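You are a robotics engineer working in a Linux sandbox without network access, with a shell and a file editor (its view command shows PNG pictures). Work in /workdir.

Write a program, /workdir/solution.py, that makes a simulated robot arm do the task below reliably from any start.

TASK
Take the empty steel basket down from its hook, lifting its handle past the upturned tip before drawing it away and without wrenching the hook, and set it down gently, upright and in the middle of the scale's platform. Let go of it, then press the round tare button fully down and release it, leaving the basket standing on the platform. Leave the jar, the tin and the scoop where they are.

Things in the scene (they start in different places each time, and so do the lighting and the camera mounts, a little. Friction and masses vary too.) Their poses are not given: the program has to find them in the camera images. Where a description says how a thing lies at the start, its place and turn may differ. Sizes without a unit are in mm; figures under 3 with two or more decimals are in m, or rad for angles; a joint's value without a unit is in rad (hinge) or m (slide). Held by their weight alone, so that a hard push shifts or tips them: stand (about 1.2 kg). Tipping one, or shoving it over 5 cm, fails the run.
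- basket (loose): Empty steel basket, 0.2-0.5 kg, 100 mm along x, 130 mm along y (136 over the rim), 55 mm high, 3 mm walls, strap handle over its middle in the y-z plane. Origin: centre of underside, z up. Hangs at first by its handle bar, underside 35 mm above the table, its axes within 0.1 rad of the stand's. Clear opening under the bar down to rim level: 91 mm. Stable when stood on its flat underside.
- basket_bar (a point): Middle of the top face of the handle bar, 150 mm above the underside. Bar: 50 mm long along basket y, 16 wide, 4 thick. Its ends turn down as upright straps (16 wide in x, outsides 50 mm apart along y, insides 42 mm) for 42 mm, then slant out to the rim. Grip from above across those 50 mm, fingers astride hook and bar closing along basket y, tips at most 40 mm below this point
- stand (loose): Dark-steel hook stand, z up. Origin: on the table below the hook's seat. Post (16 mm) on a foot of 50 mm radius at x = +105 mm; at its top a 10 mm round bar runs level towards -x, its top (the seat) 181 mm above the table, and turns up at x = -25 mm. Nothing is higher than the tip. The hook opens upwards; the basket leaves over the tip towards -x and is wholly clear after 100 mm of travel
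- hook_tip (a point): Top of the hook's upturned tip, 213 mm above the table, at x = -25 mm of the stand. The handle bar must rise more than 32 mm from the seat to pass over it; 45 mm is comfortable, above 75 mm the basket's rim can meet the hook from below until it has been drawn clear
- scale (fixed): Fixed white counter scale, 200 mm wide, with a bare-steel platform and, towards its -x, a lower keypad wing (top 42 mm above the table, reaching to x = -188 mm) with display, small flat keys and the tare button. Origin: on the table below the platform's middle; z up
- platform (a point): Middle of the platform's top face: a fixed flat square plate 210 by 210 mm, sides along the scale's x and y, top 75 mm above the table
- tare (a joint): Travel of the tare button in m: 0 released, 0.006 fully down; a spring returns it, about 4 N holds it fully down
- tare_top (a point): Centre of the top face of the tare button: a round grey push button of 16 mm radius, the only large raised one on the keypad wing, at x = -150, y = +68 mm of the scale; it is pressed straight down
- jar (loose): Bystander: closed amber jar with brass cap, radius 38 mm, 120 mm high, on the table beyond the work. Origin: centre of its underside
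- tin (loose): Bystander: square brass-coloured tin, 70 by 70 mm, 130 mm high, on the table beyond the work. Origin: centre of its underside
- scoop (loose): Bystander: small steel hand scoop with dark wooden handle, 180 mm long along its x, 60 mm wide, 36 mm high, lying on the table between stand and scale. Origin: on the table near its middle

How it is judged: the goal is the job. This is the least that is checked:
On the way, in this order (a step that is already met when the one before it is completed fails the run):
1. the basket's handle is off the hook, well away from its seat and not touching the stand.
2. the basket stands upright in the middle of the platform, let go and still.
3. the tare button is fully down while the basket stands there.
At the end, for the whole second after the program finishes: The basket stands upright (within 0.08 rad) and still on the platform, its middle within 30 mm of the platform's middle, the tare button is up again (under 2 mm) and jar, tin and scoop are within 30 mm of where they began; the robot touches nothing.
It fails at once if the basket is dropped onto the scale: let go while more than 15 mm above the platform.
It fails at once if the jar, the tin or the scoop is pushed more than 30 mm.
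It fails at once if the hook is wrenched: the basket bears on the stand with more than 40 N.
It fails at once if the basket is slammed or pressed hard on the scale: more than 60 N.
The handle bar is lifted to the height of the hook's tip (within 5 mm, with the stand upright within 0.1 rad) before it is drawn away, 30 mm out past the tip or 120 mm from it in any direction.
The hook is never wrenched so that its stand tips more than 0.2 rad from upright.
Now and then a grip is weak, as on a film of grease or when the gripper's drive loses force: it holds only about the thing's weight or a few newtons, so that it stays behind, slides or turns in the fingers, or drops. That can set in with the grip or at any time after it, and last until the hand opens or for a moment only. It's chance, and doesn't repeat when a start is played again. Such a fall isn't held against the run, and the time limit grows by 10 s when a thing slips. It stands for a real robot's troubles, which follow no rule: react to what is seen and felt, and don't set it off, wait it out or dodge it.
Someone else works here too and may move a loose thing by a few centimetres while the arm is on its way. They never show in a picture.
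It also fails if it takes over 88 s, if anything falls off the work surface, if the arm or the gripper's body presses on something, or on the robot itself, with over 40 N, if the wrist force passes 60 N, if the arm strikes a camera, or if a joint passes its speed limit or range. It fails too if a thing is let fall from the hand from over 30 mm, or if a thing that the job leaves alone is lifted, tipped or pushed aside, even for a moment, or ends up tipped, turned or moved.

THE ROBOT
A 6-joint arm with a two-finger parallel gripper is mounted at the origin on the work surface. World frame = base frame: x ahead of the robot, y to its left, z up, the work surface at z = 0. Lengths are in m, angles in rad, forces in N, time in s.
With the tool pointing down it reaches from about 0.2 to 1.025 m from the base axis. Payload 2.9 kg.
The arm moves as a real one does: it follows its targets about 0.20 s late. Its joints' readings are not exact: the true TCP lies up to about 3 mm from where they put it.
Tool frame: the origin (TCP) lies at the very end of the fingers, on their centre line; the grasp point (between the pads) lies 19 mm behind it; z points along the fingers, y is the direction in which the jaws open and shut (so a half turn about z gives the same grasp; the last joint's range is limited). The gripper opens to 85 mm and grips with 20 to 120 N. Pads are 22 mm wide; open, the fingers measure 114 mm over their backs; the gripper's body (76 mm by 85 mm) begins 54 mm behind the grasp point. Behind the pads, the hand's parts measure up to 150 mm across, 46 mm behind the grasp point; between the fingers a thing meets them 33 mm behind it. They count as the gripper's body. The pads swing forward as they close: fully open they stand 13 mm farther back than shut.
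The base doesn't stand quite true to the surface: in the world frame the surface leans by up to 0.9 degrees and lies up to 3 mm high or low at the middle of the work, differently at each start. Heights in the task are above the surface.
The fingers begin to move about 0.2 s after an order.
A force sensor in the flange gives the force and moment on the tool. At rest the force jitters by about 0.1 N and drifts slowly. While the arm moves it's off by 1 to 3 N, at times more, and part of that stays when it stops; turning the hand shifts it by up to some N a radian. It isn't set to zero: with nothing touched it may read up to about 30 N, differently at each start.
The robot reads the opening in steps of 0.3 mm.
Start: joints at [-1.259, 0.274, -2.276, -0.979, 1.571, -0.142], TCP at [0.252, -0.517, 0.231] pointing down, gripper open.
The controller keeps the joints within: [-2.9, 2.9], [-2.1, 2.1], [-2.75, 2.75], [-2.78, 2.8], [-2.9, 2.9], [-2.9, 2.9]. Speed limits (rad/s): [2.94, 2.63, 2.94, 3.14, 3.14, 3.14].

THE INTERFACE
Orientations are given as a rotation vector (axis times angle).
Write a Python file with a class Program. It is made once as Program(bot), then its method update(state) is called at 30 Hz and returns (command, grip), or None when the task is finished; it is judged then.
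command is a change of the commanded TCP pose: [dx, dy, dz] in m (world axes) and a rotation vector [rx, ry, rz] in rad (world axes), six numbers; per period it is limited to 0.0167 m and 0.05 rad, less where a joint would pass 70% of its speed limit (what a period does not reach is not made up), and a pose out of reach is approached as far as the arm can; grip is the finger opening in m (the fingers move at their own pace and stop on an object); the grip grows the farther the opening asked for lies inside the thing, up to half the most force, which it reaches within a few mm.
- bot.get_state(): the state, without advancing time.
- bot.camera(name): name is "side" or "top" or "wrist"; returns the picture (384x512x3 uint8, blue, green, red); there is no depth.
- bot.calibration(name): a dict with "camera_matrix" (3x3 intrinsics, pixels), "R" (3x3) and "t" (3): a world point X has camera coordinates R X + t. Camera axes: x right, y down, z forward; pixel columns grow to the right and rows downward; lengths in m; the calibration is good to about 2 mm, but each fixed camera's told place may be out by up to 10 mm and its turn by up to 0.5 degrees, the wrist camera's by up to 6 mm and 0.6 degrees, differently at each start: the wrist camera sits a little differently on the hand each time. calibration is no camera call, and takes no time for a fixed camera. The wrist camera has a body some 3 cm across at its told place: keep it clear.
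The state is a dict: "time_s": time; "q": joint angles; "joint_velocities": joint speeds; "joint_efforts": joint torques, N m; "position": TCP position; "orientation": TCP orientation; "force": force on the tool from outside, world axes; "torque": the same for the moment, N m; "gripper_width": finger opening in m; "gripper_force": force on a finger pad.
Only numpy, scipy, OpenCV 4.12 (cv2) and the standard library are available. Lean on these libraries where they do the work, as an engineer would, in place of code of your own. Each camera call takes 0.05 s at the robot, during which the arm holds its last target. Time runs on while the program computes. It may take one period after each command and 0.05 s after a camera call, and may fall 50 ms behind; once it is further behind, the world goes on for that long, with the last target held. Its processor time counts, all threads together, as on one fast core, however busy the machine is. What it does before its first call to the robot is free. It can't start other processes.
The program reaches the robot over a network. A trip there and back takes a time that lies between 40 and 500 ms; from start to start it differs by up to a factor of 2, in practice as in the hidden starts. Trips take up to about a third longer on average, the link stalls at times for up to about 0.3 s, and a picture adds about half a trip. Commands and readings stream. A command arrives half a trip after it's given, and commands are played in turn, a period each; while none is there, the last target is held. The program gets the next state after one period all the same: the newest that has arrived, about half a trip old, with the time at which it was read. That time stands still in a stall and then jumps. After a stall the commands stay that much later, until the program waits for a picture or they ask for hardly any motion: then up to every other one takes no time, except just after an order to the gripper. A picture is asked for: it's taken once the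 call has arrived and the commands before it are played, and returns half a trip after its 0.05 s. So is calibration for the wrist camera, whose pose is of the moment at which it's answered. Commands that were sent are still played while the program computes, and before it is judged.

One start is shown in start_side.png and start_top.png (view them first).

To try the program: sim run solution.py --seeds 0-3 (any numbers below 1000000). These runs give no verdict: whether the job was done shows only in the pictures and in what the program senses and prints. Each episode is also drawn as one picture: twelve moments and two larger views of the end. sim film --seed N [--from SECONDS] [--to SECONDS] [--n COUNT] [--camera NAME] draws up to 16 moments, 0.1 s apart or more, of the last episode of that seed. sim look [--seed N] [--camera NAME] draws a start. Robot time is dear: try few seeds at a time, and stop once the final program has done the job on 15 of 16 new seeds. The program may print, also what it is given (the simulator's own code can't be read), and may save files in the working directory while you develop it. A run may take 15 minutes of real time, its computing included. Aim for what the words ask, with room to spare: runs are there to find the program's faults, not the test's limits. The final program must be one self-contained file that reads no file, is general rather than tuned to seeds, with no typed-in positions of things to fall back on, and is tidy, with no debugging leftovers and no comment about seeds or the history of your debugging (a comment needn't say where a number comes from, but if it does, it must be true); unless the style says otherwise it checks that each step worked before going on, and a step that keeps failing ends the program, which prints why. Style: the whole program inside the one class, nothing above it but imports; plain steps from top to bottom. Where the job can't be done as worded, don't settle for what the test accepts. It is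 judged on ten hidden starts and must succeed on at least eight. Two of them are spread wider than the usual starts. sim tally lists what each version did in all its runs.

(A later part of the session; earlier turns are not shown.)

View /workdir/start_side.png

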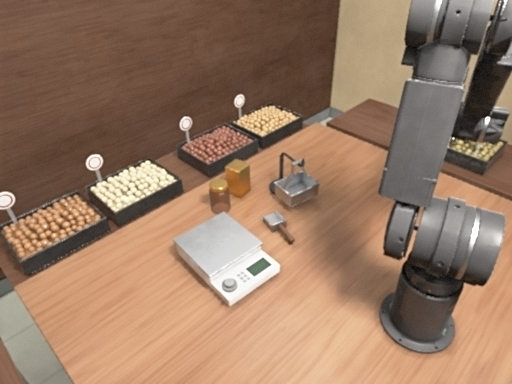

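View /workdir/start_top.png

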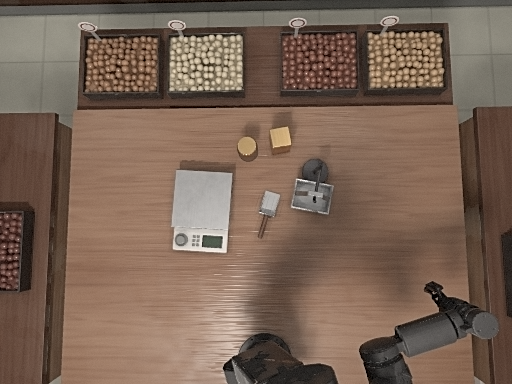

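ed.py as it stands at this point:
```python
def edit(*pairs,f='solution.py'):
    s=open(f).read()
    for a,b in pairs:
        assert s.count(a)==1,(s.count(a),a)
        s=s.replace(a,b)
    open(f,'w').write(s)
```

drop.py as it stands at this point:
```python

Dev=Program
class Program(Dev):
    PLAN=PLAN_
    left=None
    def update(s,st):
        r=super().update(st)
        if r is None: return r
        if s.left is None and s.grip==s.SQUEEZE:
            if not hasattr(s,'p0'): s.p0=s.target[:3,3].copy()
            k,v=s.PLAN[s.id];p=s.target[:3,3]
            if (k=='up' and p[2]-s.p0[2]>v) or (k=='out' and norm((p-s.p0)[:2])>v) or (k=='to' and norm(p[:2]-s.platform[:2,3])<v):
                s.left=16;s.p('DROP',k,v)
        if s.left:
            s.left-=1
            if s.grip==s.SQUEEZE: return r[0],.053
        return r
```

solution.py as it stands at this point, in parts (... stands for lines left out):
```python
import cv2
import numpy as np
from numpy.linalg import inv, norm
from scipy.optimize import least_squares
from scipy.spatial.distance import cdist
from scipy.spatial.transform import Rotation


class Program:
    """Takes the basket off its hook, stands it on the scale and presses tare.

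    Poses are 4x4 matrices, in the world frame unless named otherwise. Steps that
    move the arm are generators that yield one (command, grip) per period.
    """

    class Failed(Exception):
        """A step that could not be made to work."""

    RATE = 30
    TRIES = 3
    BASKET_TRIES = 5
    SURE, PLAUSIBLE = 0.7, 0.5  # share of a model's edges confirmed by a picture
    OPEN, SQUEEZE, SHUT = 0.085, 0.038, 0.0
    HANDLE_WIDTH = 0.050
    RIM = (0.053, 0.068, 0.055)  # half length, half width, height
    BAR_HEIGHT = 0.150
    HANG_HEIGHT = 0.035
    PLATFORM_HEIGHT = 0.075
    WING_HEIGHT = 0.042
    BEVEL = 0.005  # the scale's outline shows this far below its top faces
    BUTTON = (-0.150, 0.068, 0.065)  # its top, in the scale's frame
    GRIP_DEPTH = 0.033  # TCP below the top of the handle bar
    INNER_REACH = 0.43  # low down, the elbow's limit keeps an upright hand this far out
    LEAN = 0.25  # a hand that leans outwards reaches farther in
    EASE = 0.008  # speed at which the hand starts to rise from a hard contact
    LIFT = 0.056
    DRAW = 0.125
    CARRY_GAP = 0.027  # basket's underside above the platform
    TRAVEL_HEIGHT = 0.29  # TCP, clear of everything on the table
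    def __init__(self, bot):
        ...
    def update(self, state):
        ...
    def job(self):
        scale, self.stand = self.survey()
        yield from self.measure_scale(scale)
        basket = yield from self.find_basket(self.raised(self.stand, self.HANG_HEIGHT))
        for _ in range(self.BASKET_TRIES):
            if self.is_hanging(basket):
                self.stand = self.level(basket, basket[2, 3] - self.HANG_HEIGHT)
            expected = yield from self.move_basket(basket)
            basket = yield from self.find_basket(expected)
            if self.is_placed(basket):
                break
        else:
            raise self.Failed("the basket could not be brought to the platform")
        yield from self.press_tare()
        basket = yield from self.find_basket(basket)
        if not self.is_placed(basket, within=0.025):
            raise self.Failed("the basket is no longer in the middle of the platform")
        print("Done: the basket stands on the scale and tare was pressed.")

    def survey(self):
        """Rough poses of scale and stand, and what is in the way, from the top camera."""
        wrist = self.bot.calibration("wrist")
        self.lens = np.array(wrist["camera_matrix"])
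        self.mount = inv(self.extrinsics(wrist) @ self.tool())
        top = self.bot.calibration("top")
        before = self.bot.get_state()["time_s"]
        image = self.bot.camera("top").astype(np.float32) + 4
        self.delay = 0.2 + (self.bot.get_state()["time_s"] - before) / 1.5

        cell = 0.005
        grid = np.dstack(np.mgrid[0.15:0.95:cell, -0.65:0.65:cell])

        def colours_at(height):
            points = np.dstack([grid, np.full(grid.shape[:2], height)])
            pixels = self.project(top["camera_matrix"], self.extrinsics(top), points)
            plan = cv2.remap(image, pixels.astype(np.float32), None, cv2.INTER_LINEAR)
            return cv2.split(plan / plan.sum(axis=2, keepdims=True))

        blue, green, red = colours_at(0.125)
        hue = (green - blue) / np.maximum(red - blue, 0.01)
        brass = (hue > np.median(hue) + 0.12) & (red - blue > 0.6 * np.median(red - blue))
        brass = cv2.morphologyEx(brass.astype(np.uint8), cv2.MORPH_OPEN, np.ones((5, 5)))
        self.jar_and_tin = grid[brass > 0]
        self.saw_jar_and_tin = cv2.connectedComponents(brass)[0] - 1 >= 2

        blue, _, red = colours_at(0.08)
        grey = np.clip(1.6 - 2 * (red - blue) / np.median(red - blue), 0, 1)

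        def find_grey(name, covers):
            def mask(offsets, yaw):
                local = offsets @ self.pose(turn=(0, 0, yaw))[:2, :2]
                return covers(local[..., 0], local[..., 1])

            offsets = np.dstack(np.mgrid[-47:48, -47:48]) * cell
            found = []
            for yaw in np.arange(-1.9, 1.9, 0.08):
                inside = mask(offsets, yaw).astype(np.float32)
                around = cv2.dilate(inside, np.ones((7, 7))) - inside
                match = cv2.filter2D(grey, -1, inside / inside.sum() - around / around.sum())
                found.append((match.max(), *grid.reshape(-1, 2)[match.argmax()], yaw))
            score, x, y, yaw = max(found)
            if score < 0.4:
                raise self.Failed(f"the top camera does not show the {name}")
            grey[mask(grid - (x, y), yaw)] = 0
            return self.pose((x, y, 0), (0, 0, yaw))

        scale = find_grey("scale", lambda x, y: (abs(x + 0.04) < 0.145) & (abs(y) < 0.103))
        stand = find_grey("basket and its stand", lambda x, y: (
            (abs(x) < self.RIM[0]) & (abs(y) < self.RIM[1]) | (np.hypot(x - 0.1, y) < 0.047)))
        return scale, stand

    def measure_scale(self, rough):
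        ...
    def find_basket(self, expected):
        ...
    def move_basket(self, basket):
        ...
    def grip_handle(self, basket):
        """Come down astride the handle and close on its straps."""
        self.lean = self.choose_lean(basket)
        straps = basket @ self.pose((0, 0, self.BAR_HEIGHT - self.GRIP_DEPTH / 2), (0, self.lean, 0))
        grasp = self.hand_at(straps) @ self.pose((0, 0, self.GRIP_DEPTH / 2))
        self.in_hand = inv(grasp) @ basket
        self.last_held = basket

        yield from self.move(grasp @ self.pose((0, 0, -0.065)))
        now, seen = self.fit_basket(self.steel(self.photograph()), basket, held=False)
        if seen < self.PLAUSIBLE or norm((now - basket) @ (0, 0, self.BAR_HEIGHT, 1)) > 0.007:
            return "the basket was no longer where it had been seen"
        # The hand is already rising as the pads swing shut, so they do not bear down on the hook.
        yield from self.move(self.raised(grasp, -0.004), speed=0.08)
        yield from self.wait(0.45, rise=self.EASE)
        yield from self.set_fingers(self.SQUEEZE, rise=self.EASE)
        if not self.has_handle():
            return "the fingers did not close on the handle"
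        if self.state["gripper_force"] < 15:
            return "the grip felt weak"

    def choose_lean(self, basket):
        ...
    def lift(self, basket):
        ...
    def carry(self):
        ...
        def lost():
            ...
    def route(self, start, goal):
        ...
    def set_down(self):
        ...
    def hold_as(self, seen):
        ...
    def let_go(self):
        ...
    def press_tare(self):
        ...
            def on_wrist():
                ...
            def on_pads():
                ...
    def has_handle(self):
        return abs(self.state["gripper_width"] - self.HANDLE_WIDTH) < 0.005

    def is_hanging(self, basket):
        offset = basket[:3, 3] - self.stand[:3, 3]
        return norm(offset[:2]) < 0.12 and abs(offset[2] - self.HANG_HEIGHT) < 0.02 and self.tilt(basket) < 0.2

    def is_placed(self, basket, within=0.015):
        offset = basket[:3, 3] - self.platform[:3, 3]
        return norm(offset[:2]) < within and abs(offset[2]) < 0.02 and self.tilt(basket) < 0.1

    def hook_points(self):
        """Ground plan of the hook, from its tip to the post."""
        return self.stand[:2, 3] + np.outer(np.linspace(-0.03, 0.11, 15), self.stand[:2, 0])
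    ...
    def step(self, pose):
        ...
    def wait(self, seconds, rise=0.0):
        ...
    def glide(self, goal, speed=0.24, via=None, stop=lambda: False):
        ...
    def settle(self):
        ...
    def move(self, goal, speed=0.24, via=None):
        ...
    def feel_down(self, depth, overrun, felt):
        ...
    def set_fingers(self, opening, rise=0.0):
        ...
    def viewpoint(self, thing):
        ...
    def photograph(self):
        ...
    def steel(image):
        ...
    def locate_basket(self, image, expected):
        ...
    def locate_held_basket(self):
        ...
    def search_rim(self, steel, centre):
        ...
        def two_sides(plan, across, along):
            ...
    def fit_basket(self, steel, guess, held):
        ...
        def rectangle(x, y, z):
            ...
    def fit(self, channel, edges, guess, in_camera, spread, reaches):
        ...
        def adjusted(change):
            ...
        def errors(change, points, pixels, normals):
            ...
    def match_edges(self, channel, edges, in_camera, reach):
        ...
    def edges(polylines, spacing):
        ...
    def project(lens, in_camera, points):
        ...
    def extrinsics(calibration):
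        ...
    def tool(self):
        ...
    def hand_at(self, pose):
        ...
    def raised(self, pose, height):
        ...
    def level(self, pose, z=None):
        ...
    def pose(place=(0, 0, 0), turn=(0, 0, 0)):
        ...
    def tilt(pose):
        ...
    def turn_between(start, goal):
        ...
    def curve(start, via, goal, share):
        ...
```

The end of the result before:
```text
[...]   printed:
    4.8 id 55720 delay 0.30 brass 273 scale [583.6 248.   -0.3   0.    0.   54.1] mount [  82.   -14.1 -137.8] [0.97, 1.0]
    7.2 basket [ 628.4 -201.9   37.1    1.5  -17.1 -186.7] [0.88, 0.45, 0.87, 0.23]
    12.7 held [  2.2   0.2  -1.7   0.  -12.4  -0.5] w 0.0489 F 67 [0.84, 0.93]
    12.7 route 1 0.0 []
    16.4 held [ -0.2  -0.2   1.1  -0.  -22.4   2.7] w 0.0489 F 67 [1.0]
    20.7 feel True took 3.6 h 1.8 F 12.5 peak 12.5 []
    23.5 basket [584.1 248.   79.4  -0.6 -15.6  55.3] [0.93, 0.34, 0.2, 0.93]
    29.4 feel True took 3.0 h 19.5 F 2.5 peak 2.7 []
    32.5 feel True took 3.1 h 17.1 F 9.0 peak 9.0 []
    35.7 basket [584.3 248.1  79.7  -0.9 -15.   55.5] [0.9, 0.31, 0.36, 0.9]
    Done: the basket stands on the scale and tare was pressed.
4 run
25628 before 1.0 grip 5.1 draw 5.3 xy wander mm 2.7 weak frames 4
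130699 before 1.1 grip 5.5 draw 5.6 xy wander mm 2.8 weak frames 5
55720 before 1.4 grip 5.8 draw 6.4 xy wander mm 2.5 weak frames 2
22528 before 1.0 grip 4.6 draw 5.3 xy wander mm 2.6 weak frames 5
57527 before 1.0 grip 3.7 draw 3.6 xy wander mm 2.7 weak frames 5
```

```bash
cd /workdir; python3 - <<'E'
from ed import edit
s=open('solution.py').read()
def between(a,b): return s[s.index(a):s.index(b)]
edit((between('            if self.is_placed(basket):','    def survey'),'''            if not self.is_placed(basket, within=0.015):
                continue
            yield from self.press_tare()
            basket = yield from self.find_basket(basket)
            if self.is_placed(basket, within=0.022):
                print("Done: the basket stands on the scale and tare was pressed.")
                return
        raise self.Failed("the basket could not be left in the middle of the platform")

'''),('basket, within=0.015):\n        offset','basket, within):\n        offset'))
edit(("s.left=16;","s.left=3 if k=='up' else 8;"),("s.PLAN[s.id]","s.PLAN.get(s.id,(0,0))"),f='drop.py')
E
(cat solution.py tail.py; echo "PLAN_={22528:('up',.04),57527:('out',.025),130699:('to',.33)}"; cat drop.py; cat <<'E'
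    first=True
    def find_basket(s,e):
        r=yield from super().find_basket(e)
        if s.first and s.id==55720: r=s.pose((.01,.025,0))@r
        s.first=False
        return r
E
) > devdrop.py; sim run devdrop.py --seeds 15-18 | grep -v "feel"
```

```text
seed 15: ran (51.56 s, 1.45 s of it while the program computed)
  peaks (forces smoothed over 0.04 s; joint_speed as a share of its limit): {'wrist_N': 17.1, 'joint_speed': 0.42}
  printed:
    3.3 id 22528 delay 0.34 brass 298 scale [ 592.1 -256.9   -7.2    0.     0.  -105.9] mount [  77.9   -8.  -138.7] [0.95, 1.0]
    5.8 basket [ 627.7  188.4   35.4   14.8    2.8 -203.2] [0.91, 0.38, 0.91, 0.44]
    10.7 DROP up 0.04 [0.8]
    At 11.4 s the basket stayed behind.
    14.3 basket [ 623.1  189.2   32.3    6.3   37.6 -201.2] [0.69, 0.44, 0.7, 0.28]
    At 16.2 s the basket was no longer where it had been seen.
    19.1 basket [ 616.8  189.2   35.6   -2.3   -8.8 -191.9] [0.37, 0.69, 0.27, 0.9, 0.24]
    25.1 held [ 1.3  1.  -1.1  0.  12.6  2.9] w 0.0489 F 66 [0.84, 0.95]
    25.1 route 1 0.06 []
    29.1 held [ 1.   0.5  1.6  0.  -0.5 -2.6] w 0.0489 F 66 [0.87]
    36.9 basket [ 591.7 -257.4   70.4   12.3    3.4 -111.8] [0.93, 0.34, 0.55, 0.93]
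    50.0 basket [ 592.3 -258.    70.3   11.3    1.6 -113.1] [0.93, 0.33, 0.55, 0.94]
    Done: the basket stands on the scale and tare was pressed.
seed 16: ran (54.92 s, 1.2 s of it while the program computed)
  peaks (forces smoothed over 0.04 s; joint_speed as a share of its limit): {'wrist_N': 17.07, 'joint_speed': 0.68}
  printed:
    4.7 id 57527 delay 0.34 brass 321 scale [593.5 225.1   2.    0.    0.  256.7] mount [  81.6  -12.4 -138.9] [1.0, 1.0]
    7.1 basket [ 583.3 -231.7   39.4  -12.2    1.8  -60.1] [0.7, 0.31, 0.83, 0.21]
    13.0 held [  3.7   0.1  -0.4  -0.  -17.7   5.3] w 0.0489 F 66 [0.71, 0.75]
    13.0 route 1 0.03 []
    13.3 DROP out 0.025 []
    At 14.5 s the basket fell out of the fingers.
    17.4 basket [ 532.6 -221.9    4.4  -11.1    0.6 -187.7] [0.22, 0.85, 0.26, 0.43]
    19.6 OFF [ 513.9 -216.4  182.3 3129.5 -412.9 -182.8] [ 516.  -218.8  195.9 3127.2 -364.2 -166.1] []
    24.7 held [-2.  -0.4 -1.7 -0.  11.7 -1.9] w 0.0489 F 63 [0.75, 0.77]
    24.7 route 3 None []
    30.9 held [  1.6   0.5  -0.    0.  -10.6  -1.5] w 0.0489 F 63 [0.82]
    39.0 OFF [ 554.8  214.9  290.  3141.6    0.   256.7] [ 556.4  215.6  289.1 3141.4  -25.   256.5] []
    39.9 basket [593.6 225.2  77.8  -8.4  -0.1 262.1] [0.95, 0.32, 0.35, 0.95]
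    53.3 basket [594.4 225.2  78.6  -8.1  -0.1 265.1] [0.87, 0.33, 0.23, 0.87]
    Done: the basket stands on the scale and tare was pressed.
seed 17: ran (24.46 s, 1.35 s of it while the program computed)
  peaks (forces smoothed over 0.04 s; joint_speed as a share of its limit): {'wrist_N': 4.82, 'joint_speed': 0.49}
  printed:
    3.0 id 130699 delay 0.30 brass 256 scale [ 573.7 -239.6   -1.8    0.     0.    82.5] mount [  75.2  -12.5 -138.4] [0.97, 0.97]
    5.3 basket [538.8 155.9  38.1   5.2 -12.1 104.4] [0.41, 0.49, 0.81, 0.24]
    11.0 held [ 2.   0.6 -1.6  0.  -3.3 -0.3] w 0.0489 F 66 [0.8, 0.86]
    11.0 route 1 0.03 []
    12.6 DROP to 0.33 []
    At 14.0 s the basket fell out of the fingers.
    17.1 basket [ 441.1   47.4   18.7  -19.5 -394.3  -43.8] [0.17, 0.36, 0.32, 0.19, 0.49, 0.45, 0.36, 0.34, 0.49, 0.21, 0.71, 0.31]
    19.9 OFF [ 383.1   53.4  189.9 3123.4 -144.3  -48.7] [ 420.5   59.4  220.9 3120.5 -103.8  -49. ] []
    21.5 OFF [ 383.1   53.4  189.9 3123.4 -144.3  -48.7] [ 424.1   60.5  215.4 3118.1 -105.4  -49.5] []
    23.1 OFF [ 383.1   53.4  189.9 3123.4 -144.3  -48.7] [ 424.5   60.9  214.5 3118.2 -105.2  -50. ] []
    Stopped: the arm does not reach [0.4 0.1 0.2]
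seed 18: ran (41.73 s, 1.18 s of it while the program computed)
  peaks (forces smoothed over 0.04 s; joint_speed as a share of its limit): {'wrist_N': 16.75, 'joint_speed': 0.38}
  printed:
    4.9 id 55720 delay 0.30 brass 273 scale [583.5 247.9  -0.4   0.    0.   53.9] mount [  82.   -14.1 -137.8] [0.97, 0.99]
    7.2 basket [ 628.3 -202.    37.1    1.6  -16.9 -186.5] [0.88, 0.46, 0.86, 0.2]
    At 8.8 s the basket was no longer where it had been seen.
    11.5 basket [ 627.8 -201.6   36.6   -0.1  -13.6 -187.3] [0.43, 0.49, 0.47, 0.91, 0.21]
    17.1 held [  3.2   0.1  -1.2   0.  -19.2  -0.9] w 0.0489 F 67 [0.84, 0.9]
    17.1 route 1 0.0 []
    20.8 held [ -0.3  -0.1   1.2  -0.  -22.8   1.6] w 0.0489 F 67 [0.99]
    27.9 basket [583.4 247.8  78.8  -0.8 -18.   55.8] [0.89, 0.34, 0.27, 0.89]
    40.2 basket [583.6 247.8  79.6  -1.6 -12.5  57.7] [0.85, 0.3, 0.29, 0.85]
    Done: the basket stands on the scale and tare was pressed.
seed 15 drawn, picture: /workdir/pics/film_38_15.png
seed 16 drawn, picture: /workdir/pics/film_38_16.png
seed 17 drawn, picture: /workdir/pics/film_38_17.png
seed 18 drawn, picture: /workdir/pics/film_38_18.png
4 run
```

```bash
cd /workdir; python3 - <<'E'
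from ed import edit
edit(('''        straps = basket @ self.pose((0, 0, self.BAR_HEIGHT - self.GRIP_DEPTH / 2), (0, self.lean, 0))
''','''        pitch = self.lean + np.arcsin(basket[2, 0])  # the lean counts from the vertical
        straps = basket @ self.pose((0, 0, self.BAR_HEIGHT - self.GRIP_DEPTH / 2), (0, pitch, 0))
'''),
('''that yield one (command, grip) per period.
''','''that yield one (command, grip) per period. The steps
    that handle the basket return None, or a few words on what went wrong.
'''))
E
(cat solution.py tail.py; echo "PLAN_={130699:('to',.33)}"; cat drop.py) > devdrop.py; sim run devdrop.py --seeds 17; sed -n 1,345p solution.py
```

```text
seed 17: ran (57.28 s, 2.09 s of it while the program computed)
  peaks (forces smoothed over 0.04 s; joint_speed as a share of its limit): {'wrist_N': 17.42, 'joint_speed': 0.48}
  printed:
    3.1 id 130699 delay 0.30 brass 256 scale [ 573.7 -239.7   -1.7    0.     0.    81.8] mount [  75.2  -12.5 -138.5] [0.97, 0.98]
    5.3 basket [538.8 155.9  38.2   5.4 -11.7 104. ] [0.41, 0.5, 0.83, 0.24]
    11.0 held [ 2.1  0.6 -1.5 -0.  -4.6  0.5] w 0.0489 F 66 [0.83, 0.85]
    11.0 route 1 0.03 []
    12.6 DROP to 0.33 []
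    At 14.1 s the basket fell out of the fingers.
    17.2 basket [ 441.3   49.4   19.7   37.9 -395.1  -67.8] [0.2, 0.35, 0.33, 0.29, 0.47, 0.44, 0.33, 0.33, 0.46, 0.18, 0.7, 0.32]
    23.9 held [  0.8  -0.6  -9.9  -0.6 -79.2  15. ] w 0.0489 F 62 [0.52, 0.52, 0.59, 0.59, 0.52]
    At 25.3 s the basket slid in the fingers and was put back.
    28.2 basket [431.5  48.6   2.5   1.3 -12.7  -2.4] [0.61, 0.96, 0.28, 0.49]
    34.2 held [ 1.6  0.1 -3.2  0.  -0.9 -0.9] w 0.0493 F 49 [0.84, 0.87]
    34.2 route 1 0.0 []
    36.8 held [-1.9  0.1 -0.   0.  10.   1.9] w 0.0493 F 48 [0.87]
    40.5 feel True took 2.9 h 3.8 F 9.0 peak 8.8 []
    43.2 basket [ 573.6 -240.4   74.     2.5   -6.7   84.4] [1.0, 0.32, 0.33, 1.0]
    49.3 feel True took 3.1 h 18.9 F 2.6 peak 2.8 []
    52.5 feel True took 3.1 h 16.4 F 9.1 peak 9.6 []
    55.7 basket [ 574.4 -240.6   74.5    2.2   -7.    83.3] [1.0, 0.34, 0.39, 1.0]
    Done: the basket stands on the scale and tare was pressed.
seed 17 drawn, picture: /workdir/pics/film_39_17.png
1 run
import cv2
import numpy as np
from numpy.linalg import inv, norm
from scipy.optimize import least_squares
from scipy.spatial.distance import cdist
from scipy.spatial.transform import Rotation


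class Program:
    """Takes the basket off its hook, stands it on the scale and presses tare.

    Poses are 4x4 matrices, in the world frame unless named otherwise. Steps that
    move the arm are generators that yield one (command, grip) per period. The steps
    that handle the basket return None, or a few words on what went wrong.
    """

    class Failed(Exception):
        """A step that could not be made to work."""

    RATE = 30
    TRIES = 3
    BASKET_TRIES = 5
    SURE, PLAUSIBLE = 0.7, 0.5  # share of a model's edges confirmed by a picture

    OPEN, SQUEEZE, SHUT = 0.085, 0.038, 0.0
    HANDLE_WIDTH = 0.050
    RIM = (0.053, 0.068, 0.055)  # half length, half width, height
    BAR_HEIGHT = 0.150
    HANG_HEIGHT = 0.035
    PLATFORM_HEIGHT = 0.075
    WING_HEIGHT = 0.042
    BEVEL = 0.005  # the scale's outline shows this far below its top faces
    BUTTON = (-0.150, 0.068, 0.065)  # its top, in the scale's frame

    GRIP_DEPTH = 0.033  # TCP below the top of the handle bar
    INNER_REACH = 0.43  # low down, the elbow's limit keeps an upright hand this far out
    LEAN = 0.25  # a hand that leans outwards reaches farther in
    EASE = 0.008  # speed at which the hand starts to rise from a hard contact
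    LIFT = 0.056
    DRAW = 0.125
    CARRY_GAP = 0.027  # basket's underside above the platform
    TRAVEL_HEIGHT = 0.29  # TCP, clear of everything on the table

    def __init__(self, bot):
        self.bot = bot
        self.state = bot.get_state()
        self.target = self.tool()
        self.grip = self.OPEN
        self.steps = self.job()

    def update(self, state):
        self.state = state
        try:
            return next(self.steps, None)
        except self.Failed as why:
            print(f"Stopped: {why}")
            return None

    # ---------------------------------------------------------------- the job

    def job(self):
        scale, self.stand = self.survey()
        yield from self.measure_scale(scale)
        basket = yield from self.find_basket(self.raised(self.stand, self.HANG_HEIGHT))
        for _ in range(self.BASKET_TRIES):
            if self.is_hanging(basket):
                self.stand = self.level(basket, basket[2, 3] - self.HANG_HEIGHT)
            expected = yield from self.move_basket(basket)
            basket = yield from self.find_basket(expected)
            if not self.is_placed(basket, within=0.015):
                continue
            yield from self.press_tare()
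            basket = yield from self.find_basket(basket)
            if self.is_placed(basket, within=0.022):
                print("Done: the basket stands on the scale and tare was pressed.")
                return
        raise self.Failed("the basket could not be left in the middle of the platform")

    def survey(self):
        """Rough poses of scale and stand, and what is in the way, from the top camera."""
        wrist = self.bot.calibration("wrist")
        self.lens = np.array(wrist["camera_matrix"])
        self.mount = inv(self.extrinsics(wrist) @ self.tool())
        top = self.bot.calibration("top")
        before = self.bot.get_state()["time_s"]
        image = self.bot.camera("top").astype(np.float32) + 4
        self.delay = 0.2 + (self.bot.get_state()["time_s"] - before) / 1.5

        cell = 0.005
        grid = np.dstack(np.mgrid[0.15:0.95:cell, -0.65:0.65:cell])

        def colours_at(height):
            points = np.dstack([grid, np.full(grid.shape[:2], height)])
            pixels = self.project(top["camera_matrix"], self.extrinsics(top), points)
            plan = cv2.remap(image, pixels.astype(np.float32), None, cv2.INTER_LINEAR)
            return cv2.split(plan / plan.sum(axis=2, keepdims=True))

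        blue, green, red = colours_at(0.125)
        hue = (green - blue) / np.maximum(red - blue, 0.01)
        brass = (hue > np.median(hue) + 0.12) & (red - blue > 0.6 * np.median(red - blue))
        brass = cv2.morphologyEx(brass.astype(np.uint8), cv2.MORPH_OPEN, np.ones((5, 5)))
        self.jar_and_tin = grid[brass > 0]
        self.saw_jar_and_tin = cv2.connectedComponents(brass)[0] - 1 >= 2

        blue, _, red = colours_at(0.08)
        grey = np.clip(1.6 - 2 * (red - blue) / np.median(red - blue), 0, 1)

        def find_grey(name, covers):
            def mask(offsets, yaw):
                local = offsets @ self.pose(turn=(0, 0, yaw))[:2, :2]
                return covers(local[..., 0], local[..., 1])

            offsets = np.dstack(np.mgrid[-47:48, -47:48]) * cell
            found = []
            for yaw in np.arange(-1.9, 1.9, 0.08):
                inside = mask(offsets, yaw).astype(np.float32)
                around = cv2.dilate(inside, np.ones((7, 7))) - inside
                match = cv2.filter2D(grey, -1, inside / inside.sum() - around / around.sum())
                found.append((match.max(), *grid.reshape(-1, 2)[match.argmax()], yaw))
            score, x, y, yaw = max(found)
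            if score < 0.4:
                raise self.Failed(f"the top camera does not show the {name}")
            grey[mask(grid - (x, y), yaw)] = 0
            return self.pose((x, y, 0), (0, 0, yaw))

        scale = find_grey("scale", lambda x, y: (abs(x + 0.04) < 0.145) & (abs(y) < 0.103))
        stand = find_grey("basket and its stand", lambda x, y: (
            (abs(x) < self.RIM[0]) & (abs(y) < self.RIM[1]) | (np.hypot(x - 0.1, y) < 0.047)))
        return scale, stand

    def measure_scale(self, rough):
        """Correct the wrist camera's mount from the open fingers, then fit the scale."""
        pad = np.array([(0.011, 0.0427, -0.013), (-0.011, 0.0427, -0.013), (-0.011, 0.0427, -0.04)])
        pads = self.edges([pad, (pad * (1, -1, 1))[::-1]], 0.0015)
        top, wing = self.PLATFORM_HEIGHT - self.BEVEL, self.WING_HEIGHT - self.BEVEL
        outline = self.edges([
            [(-0.105, -0.105, top), (0.105, -0.105, top), (0.105, 0.105, top), (-0.105, 0.105, top)],
            [(-0.135, 0.1, wing), (-0.188, 0.1, wing), (-0.188, -0.1, wing), (-0.135, -0.1, wing)],
        ], 0.008)
        for attempt in range(self.TRIES):
            view = self.viewpoint(rough @ self.pose((0.01, 0, 0), (0, 0, 0.3 * attempt)))
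            yield from self.move(self.raised(view, 0.01), via=self.level(self.target, 0.34)[:3, 3])
            image = self.photograph()
            darkness = cv2.GaussianBlur(image[..., 2], (0, 0), 0.6) / -150
            mount, pads_seen = self.fit(darkness, pads, self.mount, inv,
                                        [0.004] * 3 + [0.003] * 3, (20, 8, 4, 3))
            from_world = inv(self.tool() @ mount)
            scale, scale_seen = self.fit(self.steel(image), outline, rough, lambda p: from_world @ p,
                                         (0.02, 0.02, 0.004, 0.002, 0.002, 0.1), (24, 10, 4, 3))
            if min(pads_seen, scale_seen) > self.SURE:
                self.mount, self.scale = mount, self.level(scale)
                self.platform = self.raised(self.scale, self.PLATFORM_HEIGHT)
                return
        raise self.Failed("the wrist camera cannot make out the fingers and the scale")

    def find_basket(self, expected):
        """Look until the basket is seen from right above it, so that its pose is fresh."""
        misses = 0
        for _ in range(2 * self.TRIES):
            view = self.viewpoint(expected @ self.pose(turn=(0, 0, 0.3 * (misses % 2))))
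            yield from self.move(self.raised(view, 0.04 * min(misses, 3)))
            basket, seen = self.locate_basket(self.photograph(), expected)
            beneath = norm(basket[:2, 3] - expected[:2, 3]) < 0.04
            if seen > self.SURE and beneath and misses < 2:
                return basket
            if seen > self.PLAUSIBLE:
                expected = basket
            misses = 0 if seen > self.SURE else misses + 1
        raise self.Failed("the basket is not to be seen upright; it may have fallen over")

    def move_basket(self, basket):
        """One try at bringing the basket to the platform. Returns where to look for it."""
        trouble = yield from self.grip_handle(basket)
        if not trouble:
            trouble = yield from self.lift(basket)
        if not trouble:
            trouble = yield from self.carry()
        if not trouble:
            trouble = yield from self.set_down()
        if trouble:
            print(f"At {self.state['time_s']:.1f} s {trouble}.")
        yield from self.let_go()
        return self.last_held

    def grip_handle(self, basket):
        """Come down astride the handle and close on its straps."""
        self.lean = self.choose_lean(basket)
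        pitch = self.lean + np.arcsin(basket[2, 0])  # the lean counts from the vertical
        straps = basket @ self.pose((0, 0, self.BAR_HEIGHT - self.GRIP_DEPTH / 2), (0, pitch, 0))
        grasp = self.hand_at(straps) @ self.pose((0, 0, self.GRIP_DEPTH / 2))
        self.in_hand = inv(grasp) @ basket
        self.last_held = basket

        yield from self.move(grasp @ self.pose((0, 0, -0.065)))
        now, seen = self.fit_basket(self.steel(self.photograph()), basket, held=False)
        if seen < self.PLAUSIBLE or norm((now - basket) @ (0, 0, self.BAR_HEIGHT, 1)) > 0.007:
            return "the basket was no longer where it had been seen"
        # The hand is already rising as the pads swing shut, so they do not bear down on the hook.
        yield from self.move(self.raised(grasp, -0.004), speed=0.08)
        yield from self.wait(0.45, rise=self.EASE)
        yield from self.set_fingers(self.SQUEEZE, rise=self.EASE)
        if not self.has_handle():
            return "the fingers did not close on the handle"
        if self.state["gripper_force"] < 15:
            return "the grip felt weak"

    def choose_lean(self, basket):
        """The usual lean, unless the basket has fallen where the hook is in the hand's way."""
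        ahead, aside = ((self.hook_points() - basket[:2, 3]) @ basket[:2, :2]).T
        near = (abs(aside) < 0.09) & (abs(ahead) < 0.17)
        if self.is_hanging(basket) or not near.any():
            return self.LEAN
        side = np.sign(ahead.mean())
        room = (side * ahead[near]).min()
        return side * np.clip((room - 0.055) / 0.08, -0.55, 0)

    def lift(self, basket):
        """Raise the handle above the hook's tip and check that the basket came along."""
        yield from self.move(self.raised(basket, self.LIFT) @ inv(self.in_hand), speed=0.05)
        if not self.has_handle():
            return "the basket stayed behind"
        seen = self.locate_held_basket()
        risen = self.LIFT - self.GRIP_DEPTH / 2 if seen is None else seen[2, 3] - basket[2, 3]
        if risen < self.LIFT - 0.009:
            yield from self.move(self.raised(self.target, 0.004 - risen), speed=0.06)
            return "the basket slid in the fingers and was put back"
        self.hold_as(seen)

    def carry(self):
        """Draw the basket clear of the hook and bring it low over the platform."""
        basket = self.target @ self.in_hand
        on_stand = inv(self.stand) @ basket
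        legs = []
        if -self.DRAW < on_stand[0, 3] < 0.08 and abs(on_stand[1, 3]) < 0.08:
            basket = self.pose(-(self.DRAW + on_stand[0, 3]) * self.stand[:3, 0]) @ basket
            legs.append((basket, None, 0.13))
        goal = self.raised(self.platform, self.CARRY_GAP)
        if basket[2, 3] < goal[2, 3] - 0.025:
            basket = self.level(basket, goal[2, 3])
            legs.append((basket, None, 0.13))
        legs += self.route(basket, goal)

        def lost():
            if self.has_handle() and self.state["gripper_force"] > 0.2:
                self.last_held = self.tool() @ self.in_hand
            return not self.has_handle()

        for end, via, speed in legs:
            hand = end @ inv(self.in_hand)
            hand_via = None if via is None else via + hand[:3, 3] - end[:3, 3]
            yield from self.glide(hand, speed, hand_via, stop=lost)
        if not (yield from self.settle()) and not lost():
            yield from self.move(hand, speed=0.1)
        if lost():
            return "the basket fell out of the fingers"

    def route(self, start, goal):
        """Legs (end, via, speed) round stand, jar and tin, or over them if there is no room."""
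        things = np.vstack([self.jar_and_tin, self.hook_points()])
        a, b = start[:3, 3], goal[:3, 3]
        room = np.minimum(cdist([a[:2], b[:2]], things).min(axis=0) - 0.003, 0.135)
        nearest = min(self.INNER_REACH - 0.3 * self.lean, norm(a[:2]) - 0.003)
        for bulge in np.arange(0, 0.45, 0.03):
            via = np.array([(a[0] + b[0]) / 2 - bulge, (a[1] + b[1]) / 2, b[2]])
            path = self.curve(a, via, b, np.linspace(0, 1, 40)[:, None])[:, :2]
            clear = (cdist(path, things) > room).all() and norm(path, axis=1).min() > nearest
            if clear and self.saw_jar_and_tin:
                return [(goal, via, 0.2)]
        return [(self.level(start, 0.25), None, 0.15), (self.level(goal, 0.25), None, 0.2),
                (goal, None, 0.15)]

    def set_down(self):
        """Lower the basket until the platform is felt to take its weight."""
        seen = self.locate_held_basket()
        if seen is not None:
            gap = 0.011
            if norm(seen[:3, 3] - (self.tool() @ self.in_hand)[:3, 3]) > 0.004:
                self.hold_as(seen)
                gap = 0.015
            yield from self.move(self.raised(self.platform, gap) @ inv(self.in_hand), speed=0.04)
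        gap = (self.target @ self.in_hand)[2, 3] - self.platform[2, 3]
        self.last_held = self.raised(self.target @ self.in_hand, -gap)
        hanging = self.state["force"][2]
        touched = yield from self.feel_down(gap + 0.008, 0.001,
                                            lambda: self.state["force"][2] > hanging + 2.5)
        if not touched:
            return "the platform was not felt under the basket"

    def hold_as(self, seen):
        """Note how the basket sits in the hand; a slight tilt is taken for noise."""
        self.in_hand = inv(self.tool()) @ (self.level(seen) if self.tilt(seen) < 0.05 else seen)

    def let_go(self):
        """Open, back out along the fingers and rise."""
        yield from self.set_fingers(self.OPEN)
        if self.state["gripper_width"] < self.HANDLE_WIDTH + 0.02:
            raise self.Failed("the gripper does not open")
        corner = self.target @ self.pose((0, 0, -0.06))
        yield from self.glide(self.raised(corner, max(self.TRAVEL_HEIGHT - corner[2, 3], 0)),
                              speed=0.15, via=corner[:3, 3])

    def press_tare(self):
        """Push the button with shut fingers until it meets its stop, and let it up again."""
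        button = self.scale @ self.pose(self.BUTTON)
        lean = np.clip((self.INNER_REACH + 0.02 - norm(button[:2, 3])) / 0.22, 0, 0.3)
        # A leaning fingertip presses with its outer corner, so it is held back and up a little.
        button = self.hand_at(button @ self.pose((-min(0.1 * lean, 0.008), 0, 0.011 * lean), (0, lean, 0)))
        above = self.raised(button, self.TRAVEL_HEIGHT - button[2, 3])
        self.grip = self.SHUT
        yield from self.glide(above)
        for _ in range(self.TRIES):
            yield from self.move(self.raised(button, 0.010), speed=0.18)
            free = self.state

            def on_wrist():
                return self.state["force"][2] - free["force"][2]

            def on_pads():
                return 2 * (self.state["gripper_force"] - free["gripper_force"])

            # Brisk until the spring is felt, then slowly on to the hard stop.
            touched = yield from self.feel_down(0.02, 0.0016, lambda: on_pads() > 2 or on_wrist() > 3.2)
            pressed = touched and (yield from self.feel_down(0.008, 0.0003, lambda: on_wrist() > 7))
            yield from self.wait(0.6, rise=self.EASE)
            if pressed:
                break
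        yield from self.glide(above, speed=0.18)
        self.grip = self.OPEN
        if not pressed:
            raise self.Failed("the tare button was not felt to reach its stop")

    # ----------------------------------------------------------------- checks

    def has_handle(self):
        return abs(self.state["gripper_width"] - self.HANDLE_WIDTH) < 0.005

    def is_hanging(self, basket):
        offset = basket[:3, 3] - self.stand[:3, 3]
        return norm(offset[:2]) < 0.12 and abs(offset[2] - self.HANG_HEIGHT) < 0.02 and self.tilt(basket) < 0.2

    def is_placed(self, basket, within):
        offset = basket[:3, 3] - self.platform[:3, 3]
        return norm(offset[:2]) < within and abs(offset[2]) < 0.02 and self.tilt(basket) < 0.1

    def hook_points(self):
```

```bash
cd /workdir; sim run solution.py --seeds 100-107
```

```text
seed 100: ran (39.41 s, 1.0 s of it while the program computed)
  peaks (forces smoothed over 0.04 s; joint_speed as a share of its limit): {'wrist_N': 18.99, 'joint_speed': 0.46}
  printed:
    Done: the basket stands on the scale and tare was pressed.
seed 101: ran (41.17 s, 0.96 s of it while the program computed)
  peaks (forces smoothed over 0.04 s; joint_speed as a share of its limit): {'wrist_N': 21.7, 'joint_speed': 0.42}
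  printed:
    Done: the basket stands on the scale and tare was pressed.
seed 102: ran (37.74 s, 0.92 s of it while the program computed)
  peaks (forces smoothed over 0.04 s; joint_speed as a share of its limit): {'wrist_N': 17.87, 'joint_speed': 0.43}
  printed:
    Done: the basket stands on the scale and tare was pressed.
seed 103: ran (39.5 s, 0.93 s of it while the program computed)
  peaks (forces smoothed over 0.04 s; joint_speed as a share of its limit): {'wrist_N': 15.31, 'joint_speed': 0.41}
  printed:
    Done: the basket stands on the scale and tare was pressed.
seed 104: ran (36.36 s, 0.96 s of it while the program computed)
  peaks (forces smoothed over 0.04 s; joint_speed as a share of its limit): {'wrist_N': 17.0, 'joint_speed': 0.48}
  printed:
    Done: the basket stands on the scale and tare was pressed.
seed 105: ran (36.89 s, 0.92 s of it while the program computed)
  peaks (forces smoothed over 0.04 s; joint_speed as a share of its limit): {'wrist_N': 19.29, 'joint_speed': 0.44}
  printed:
    Done: the basket stands on the scale and tare was pressed.
seed 106: ran (38.92 s, 0.95 s of it while the program computed)
  peaks (forces smoothed over 0.04 s; joint_speed as a share of its limit): {'wrist_N': 17.99, 'joint_speed': 0.38}
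  printed:
    Done: the basket stands on the scale and tare was pressed.
seed 107: ran (37.89 s, 0.92 s of it while the program computed)
  peaks (forces smoothed over 0.04 s; joint_speed as a share of its limit): {'wrist_N': 19.87, 'joint_speed': 0.4}
  printed:
    Done: the basket stands on the scale and tare was pressed.
seed 100 drawn, picture: /workdir/pics/film_47_100.png
seed 101 drawn, picture: /workdir/pics/film_47_101.png
seed 102 drawn, picture: /workdir/pics/film_47_102.png
seed 103 drawn, picture: /workdir/pics/film_47_103.png
seed 104 drawn, picture: /workdir/pics/film_47_104.png
seed 105 drawn, picture: /workdir/pics/film_47_105.png
seed 106 drawn, picture: /workdir/pics/film_47_106.png
seed 107 drawn, picture: /workdir/pics/film_47_107.png
8 run
```

```bash
cd /workdir; sim run solution.py --seeds 108-115 | grep -v drawn; for s in $(seq 100 115); do cp $(sim look --seed $s --camera top | cut -d' ' -f2) data/start_$s.png; done; python3 - <<'E'
import cv2,glob,numpy as np
o=[]
for s in range(100,116):
    f=cv2.imread(glob.glob(f'pics/film_*_{s}.png')[0]);e=cv2.resize(f[675:,600:],(512,384),interpolation=cv2.INTER_AREA);b=cv2.imread(f'data/start_{s}.png')
    m=cv2.resize(cv2.addWeighted(e,.5,b,.5,0)[110:285,130:390],None,fx=1.8,fy=1.8,interpolation=cv2.INTER_CUBIC)
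    o.append(np.hstack([m,f[675:990,200:440]]))
for k in (0,1): cv2.imwrite('mz'[k]+'.png',np.vstack([np.hstack(o[i:i+2]) for i in range(8*k,8*k+8,2)]))
E
sim tally
```

View /workdir/m.png

View /workdir/z.png

```text
seed 108: ran (39.17 s, 0.92 s of it while the program computed)
  peaks (forces smoothed over 0.04 s; joint_speed as a share of its limit): {'wrist_N': 17.73, 'joint_speed': 0.43}
  printed:
    Done: the basket stands on the scale and tare was pressed.
seed 109: ran (37.89 s, 0.92 s of it while the program computed)
  peaks (forces smoothed over 0.04 s; joint_speed as a share of its limit): {'wrist_N': 17.17, 'joint_speed': 0.4}
  printed:
    Done: the basket stands on the scale and tare was pressed.
seed 110: ran (39.33 s, 0.94 s of it while the program computed)
  peaks (forces smoothed over 0.04 s; joint_speed as a share of its limit): {'wrist_N': 16.33, 'joint_speed': 0.41}
  printed:
    Done: the basket stands on the scale and tare was pressed.
seed 111: ran (36.46 s, 0.93 s of it while the program computed)
  peaks (forces smoothed over 0.04 s; joint_speed as a share of its limit): {'wrist_N': 17.38, 'joint_speed': 0.38}
  printed:
    Done: the basket stands on the scale and tare was pressed.
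seed 112: ran (37.22 s, 0.92 s of it while the program computed)
  peaks (forces smoothed over 0.04 s; joint_speed as a share of its limit): {'wrist_N': 15.93, 'joint_speed': 0.5}
  printed:
    Done: the basket stands on the scale and tare was pressed.
seed 113: ran (35.83 s, 0.92 s of it while the program computed)
  peaks (forces smoothed over 0.04 s; joint_speed as a share of its limit): {'wrist_N': 18.04, 'joint_speed': 0.46}
  printed:
    Done: the basket stands on the scale and tare was pressed.
seed 114: ran (41.18 s, 0.95 s of it while the program computed)
  peaks (forces smoothed over 0.04 s; joint_speed as a share of its limit): {'wrist_N': 17.16, 'joint_speed': 0.4}
  printed:
    Done: the basket stands on the scale and tare was pressed.
seed 115: ran (40.73 s, 0.94 s of it while the program computed)
  peaks (forces smoothed over 0.04 s; joint_speed as a share of its limit): {'wrist_N': 18.3, 'joint_speed': 0.38}
  printed:
    Done: the basket stands on the scale and tare was pressed.
8 run
version 1, probe.py: 1 runs, on seeds 0; peak wrist force 0 N, highest fall 0 mm, largest shift of a thing to be left alone 0 mm
version 2, probe.py: 3 runs, on seeds 0-2; peak wrist force 2 N, highest fall 0 mm, largest shift of a thing to be left alone 0 mm
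version 3, dev.py: 2 runs, on seeds 0-1; peak wrist force 60 N, highest fall 0 mm, largest shift of a thing to be left alone 0 mm
version 4, dev.py: 2 runs, on seeds 0-1; peak wrist force 44 N, highest fall 0 mm, largest shift of a thing to be left alone 0 mm
version 5, dev.py: 5 runs, on seeds 2-6; peak wrist force 20 N, highest fall 0 mm, largest shift of a thing to be left alone 0 mm
version 6, devdrop.py: 6 runs, on seeds 0-5; peak wrist force 44 N, highest fall 55 mm, largest shift of a thing to be left alone 4 mm
version 7, devlean.py: 2 runs, on seeds 2-3; peak wrist force 13 N, highest fall 0 mm, largest shift of a thing to be left alone 0 mm
version 8, dev.py: 8 runs, on seeds 7-14; peak wrist force 27 N, highest fall 0 mm, largest shift of a thing to be left alone 0 mm
version 9, dev.py: 5 runs, on seeds 13,15-18; peak wrist force 24 N, highest fall 0 mm, largest shift of a thing to be left alone 0 mm
version 10, devdrop.py: 4 runs, on seeds 15-18; peak wrist force 17 N, highest fall 43 mm, largest shift of a thing to be left alone 8 mm
version 11, devdrop.py: 1 runs, on seeds 17; peak wrist force 17 N, highest fall 36 mm, largest shift of a thing to be left alone 13 mm
version 12, solution.py as it stands: 16 runs, on seeds 100-115; peak wrist force 22 N, highest fall 0 mm, largest shift of a thing to be left alone 0 mm
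```

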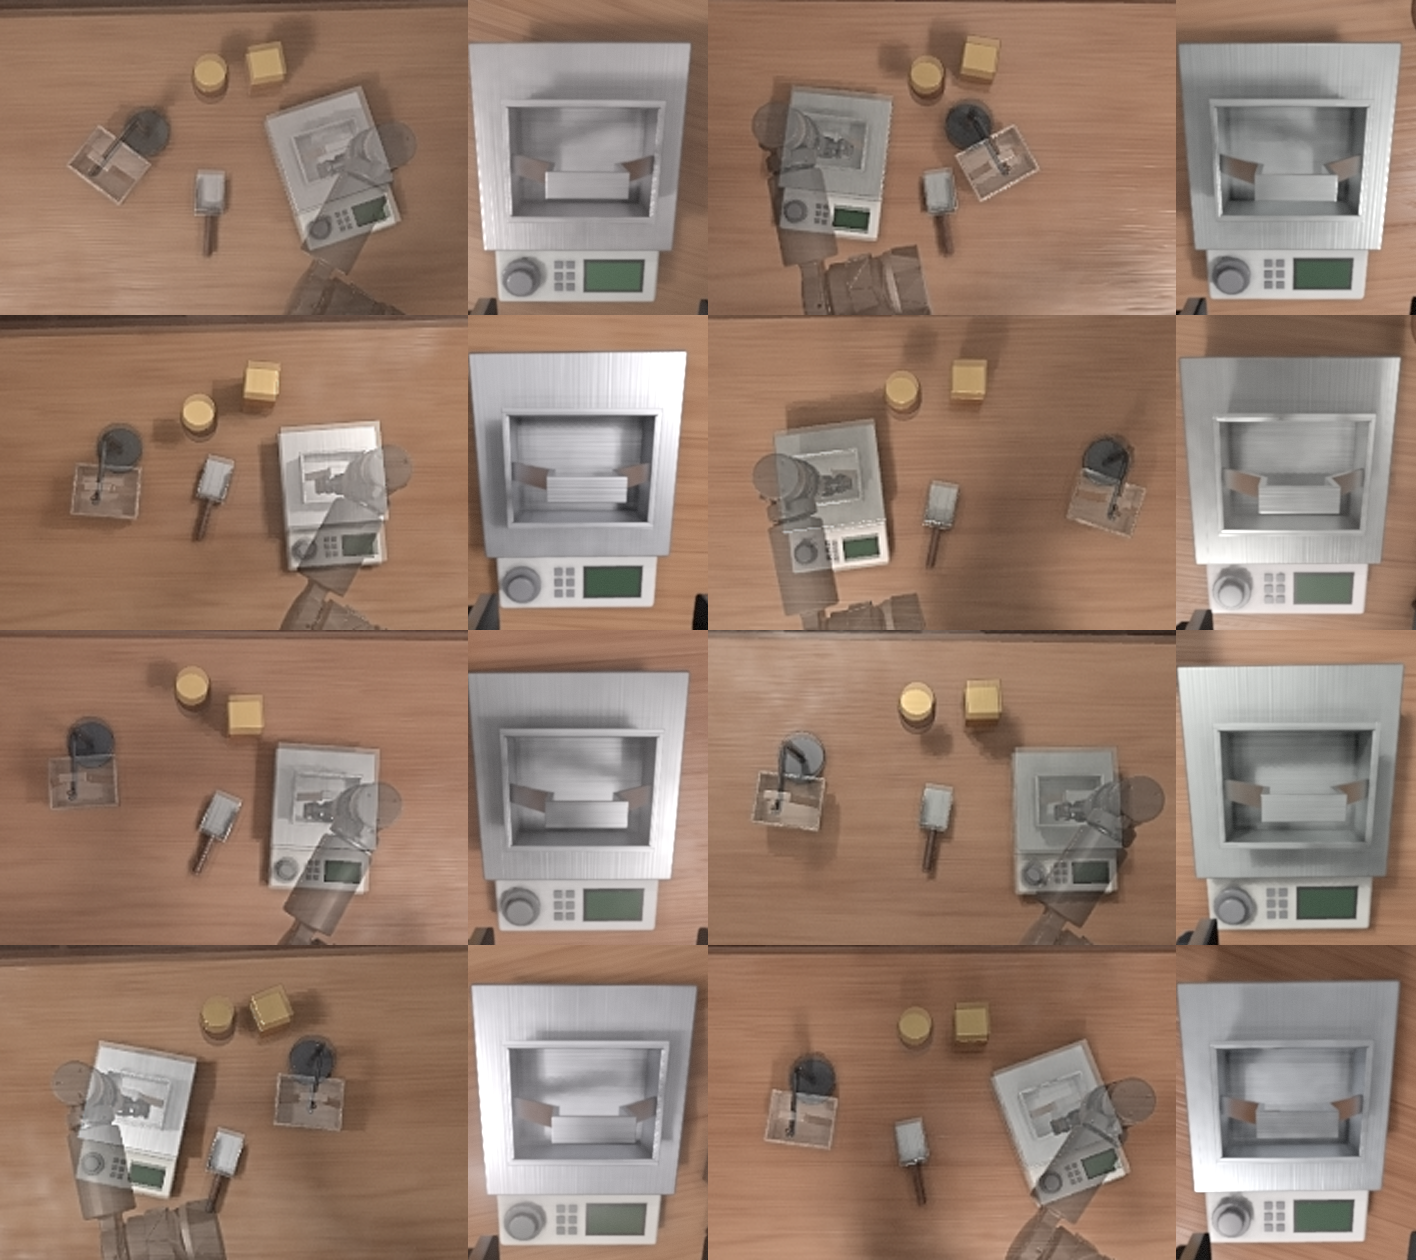

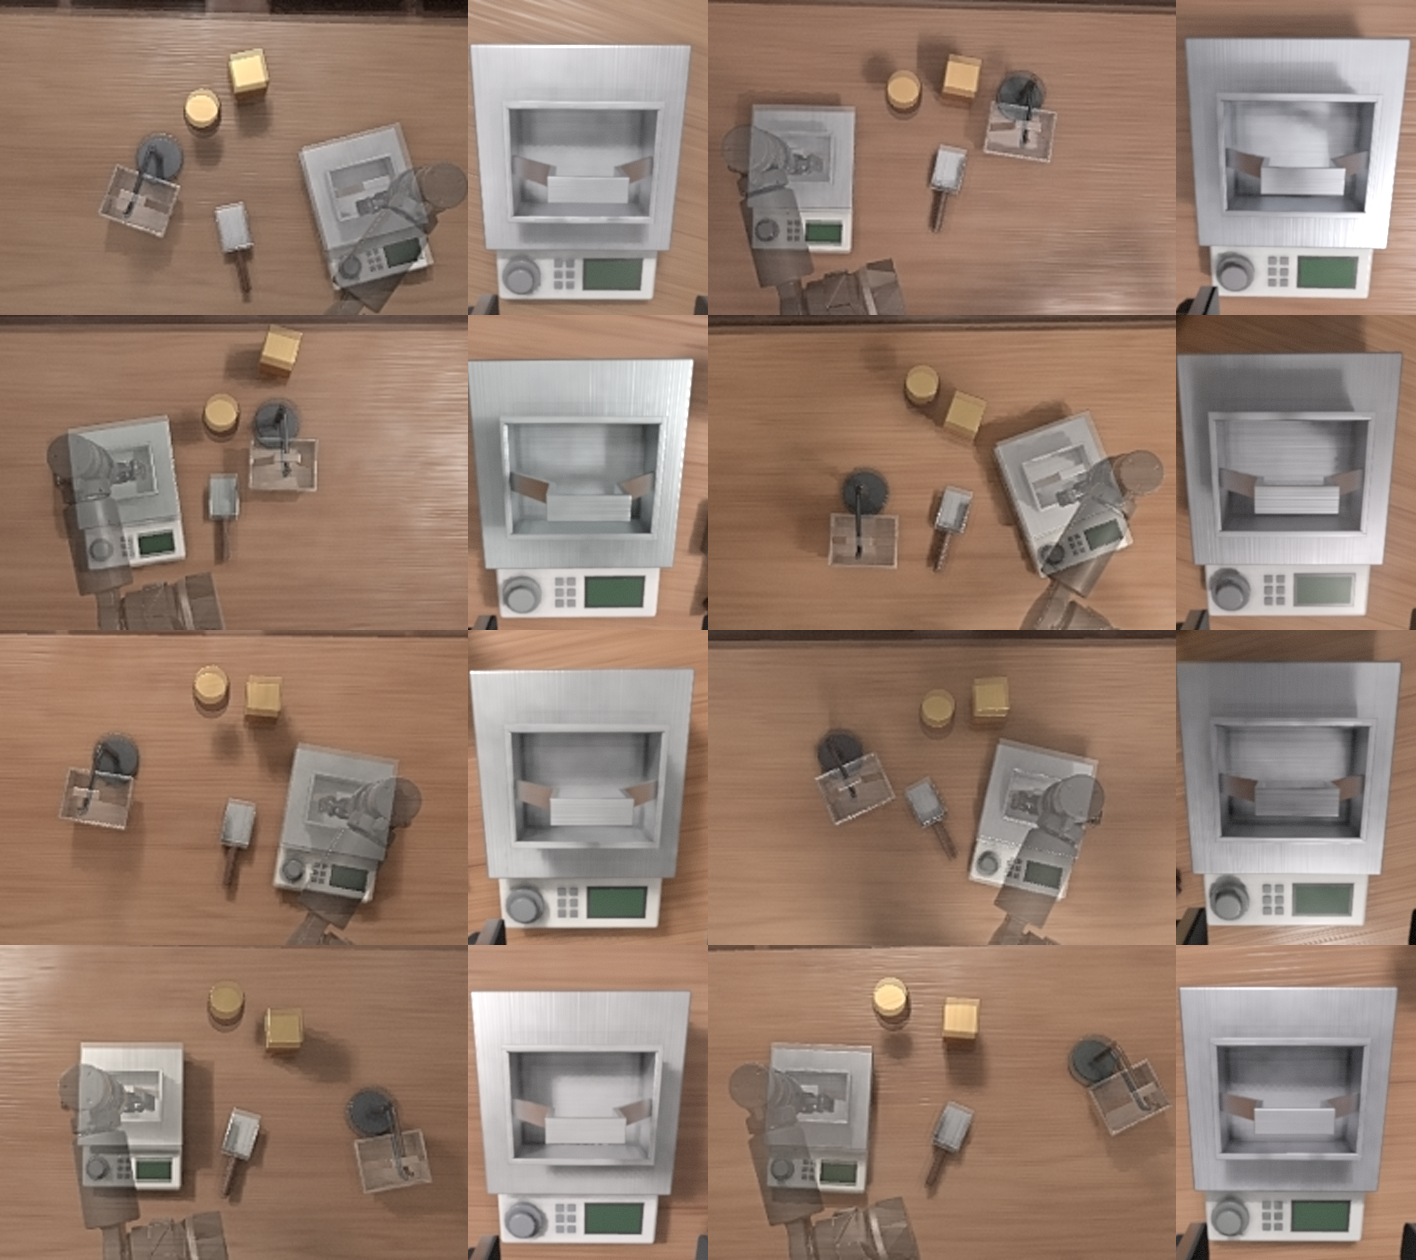

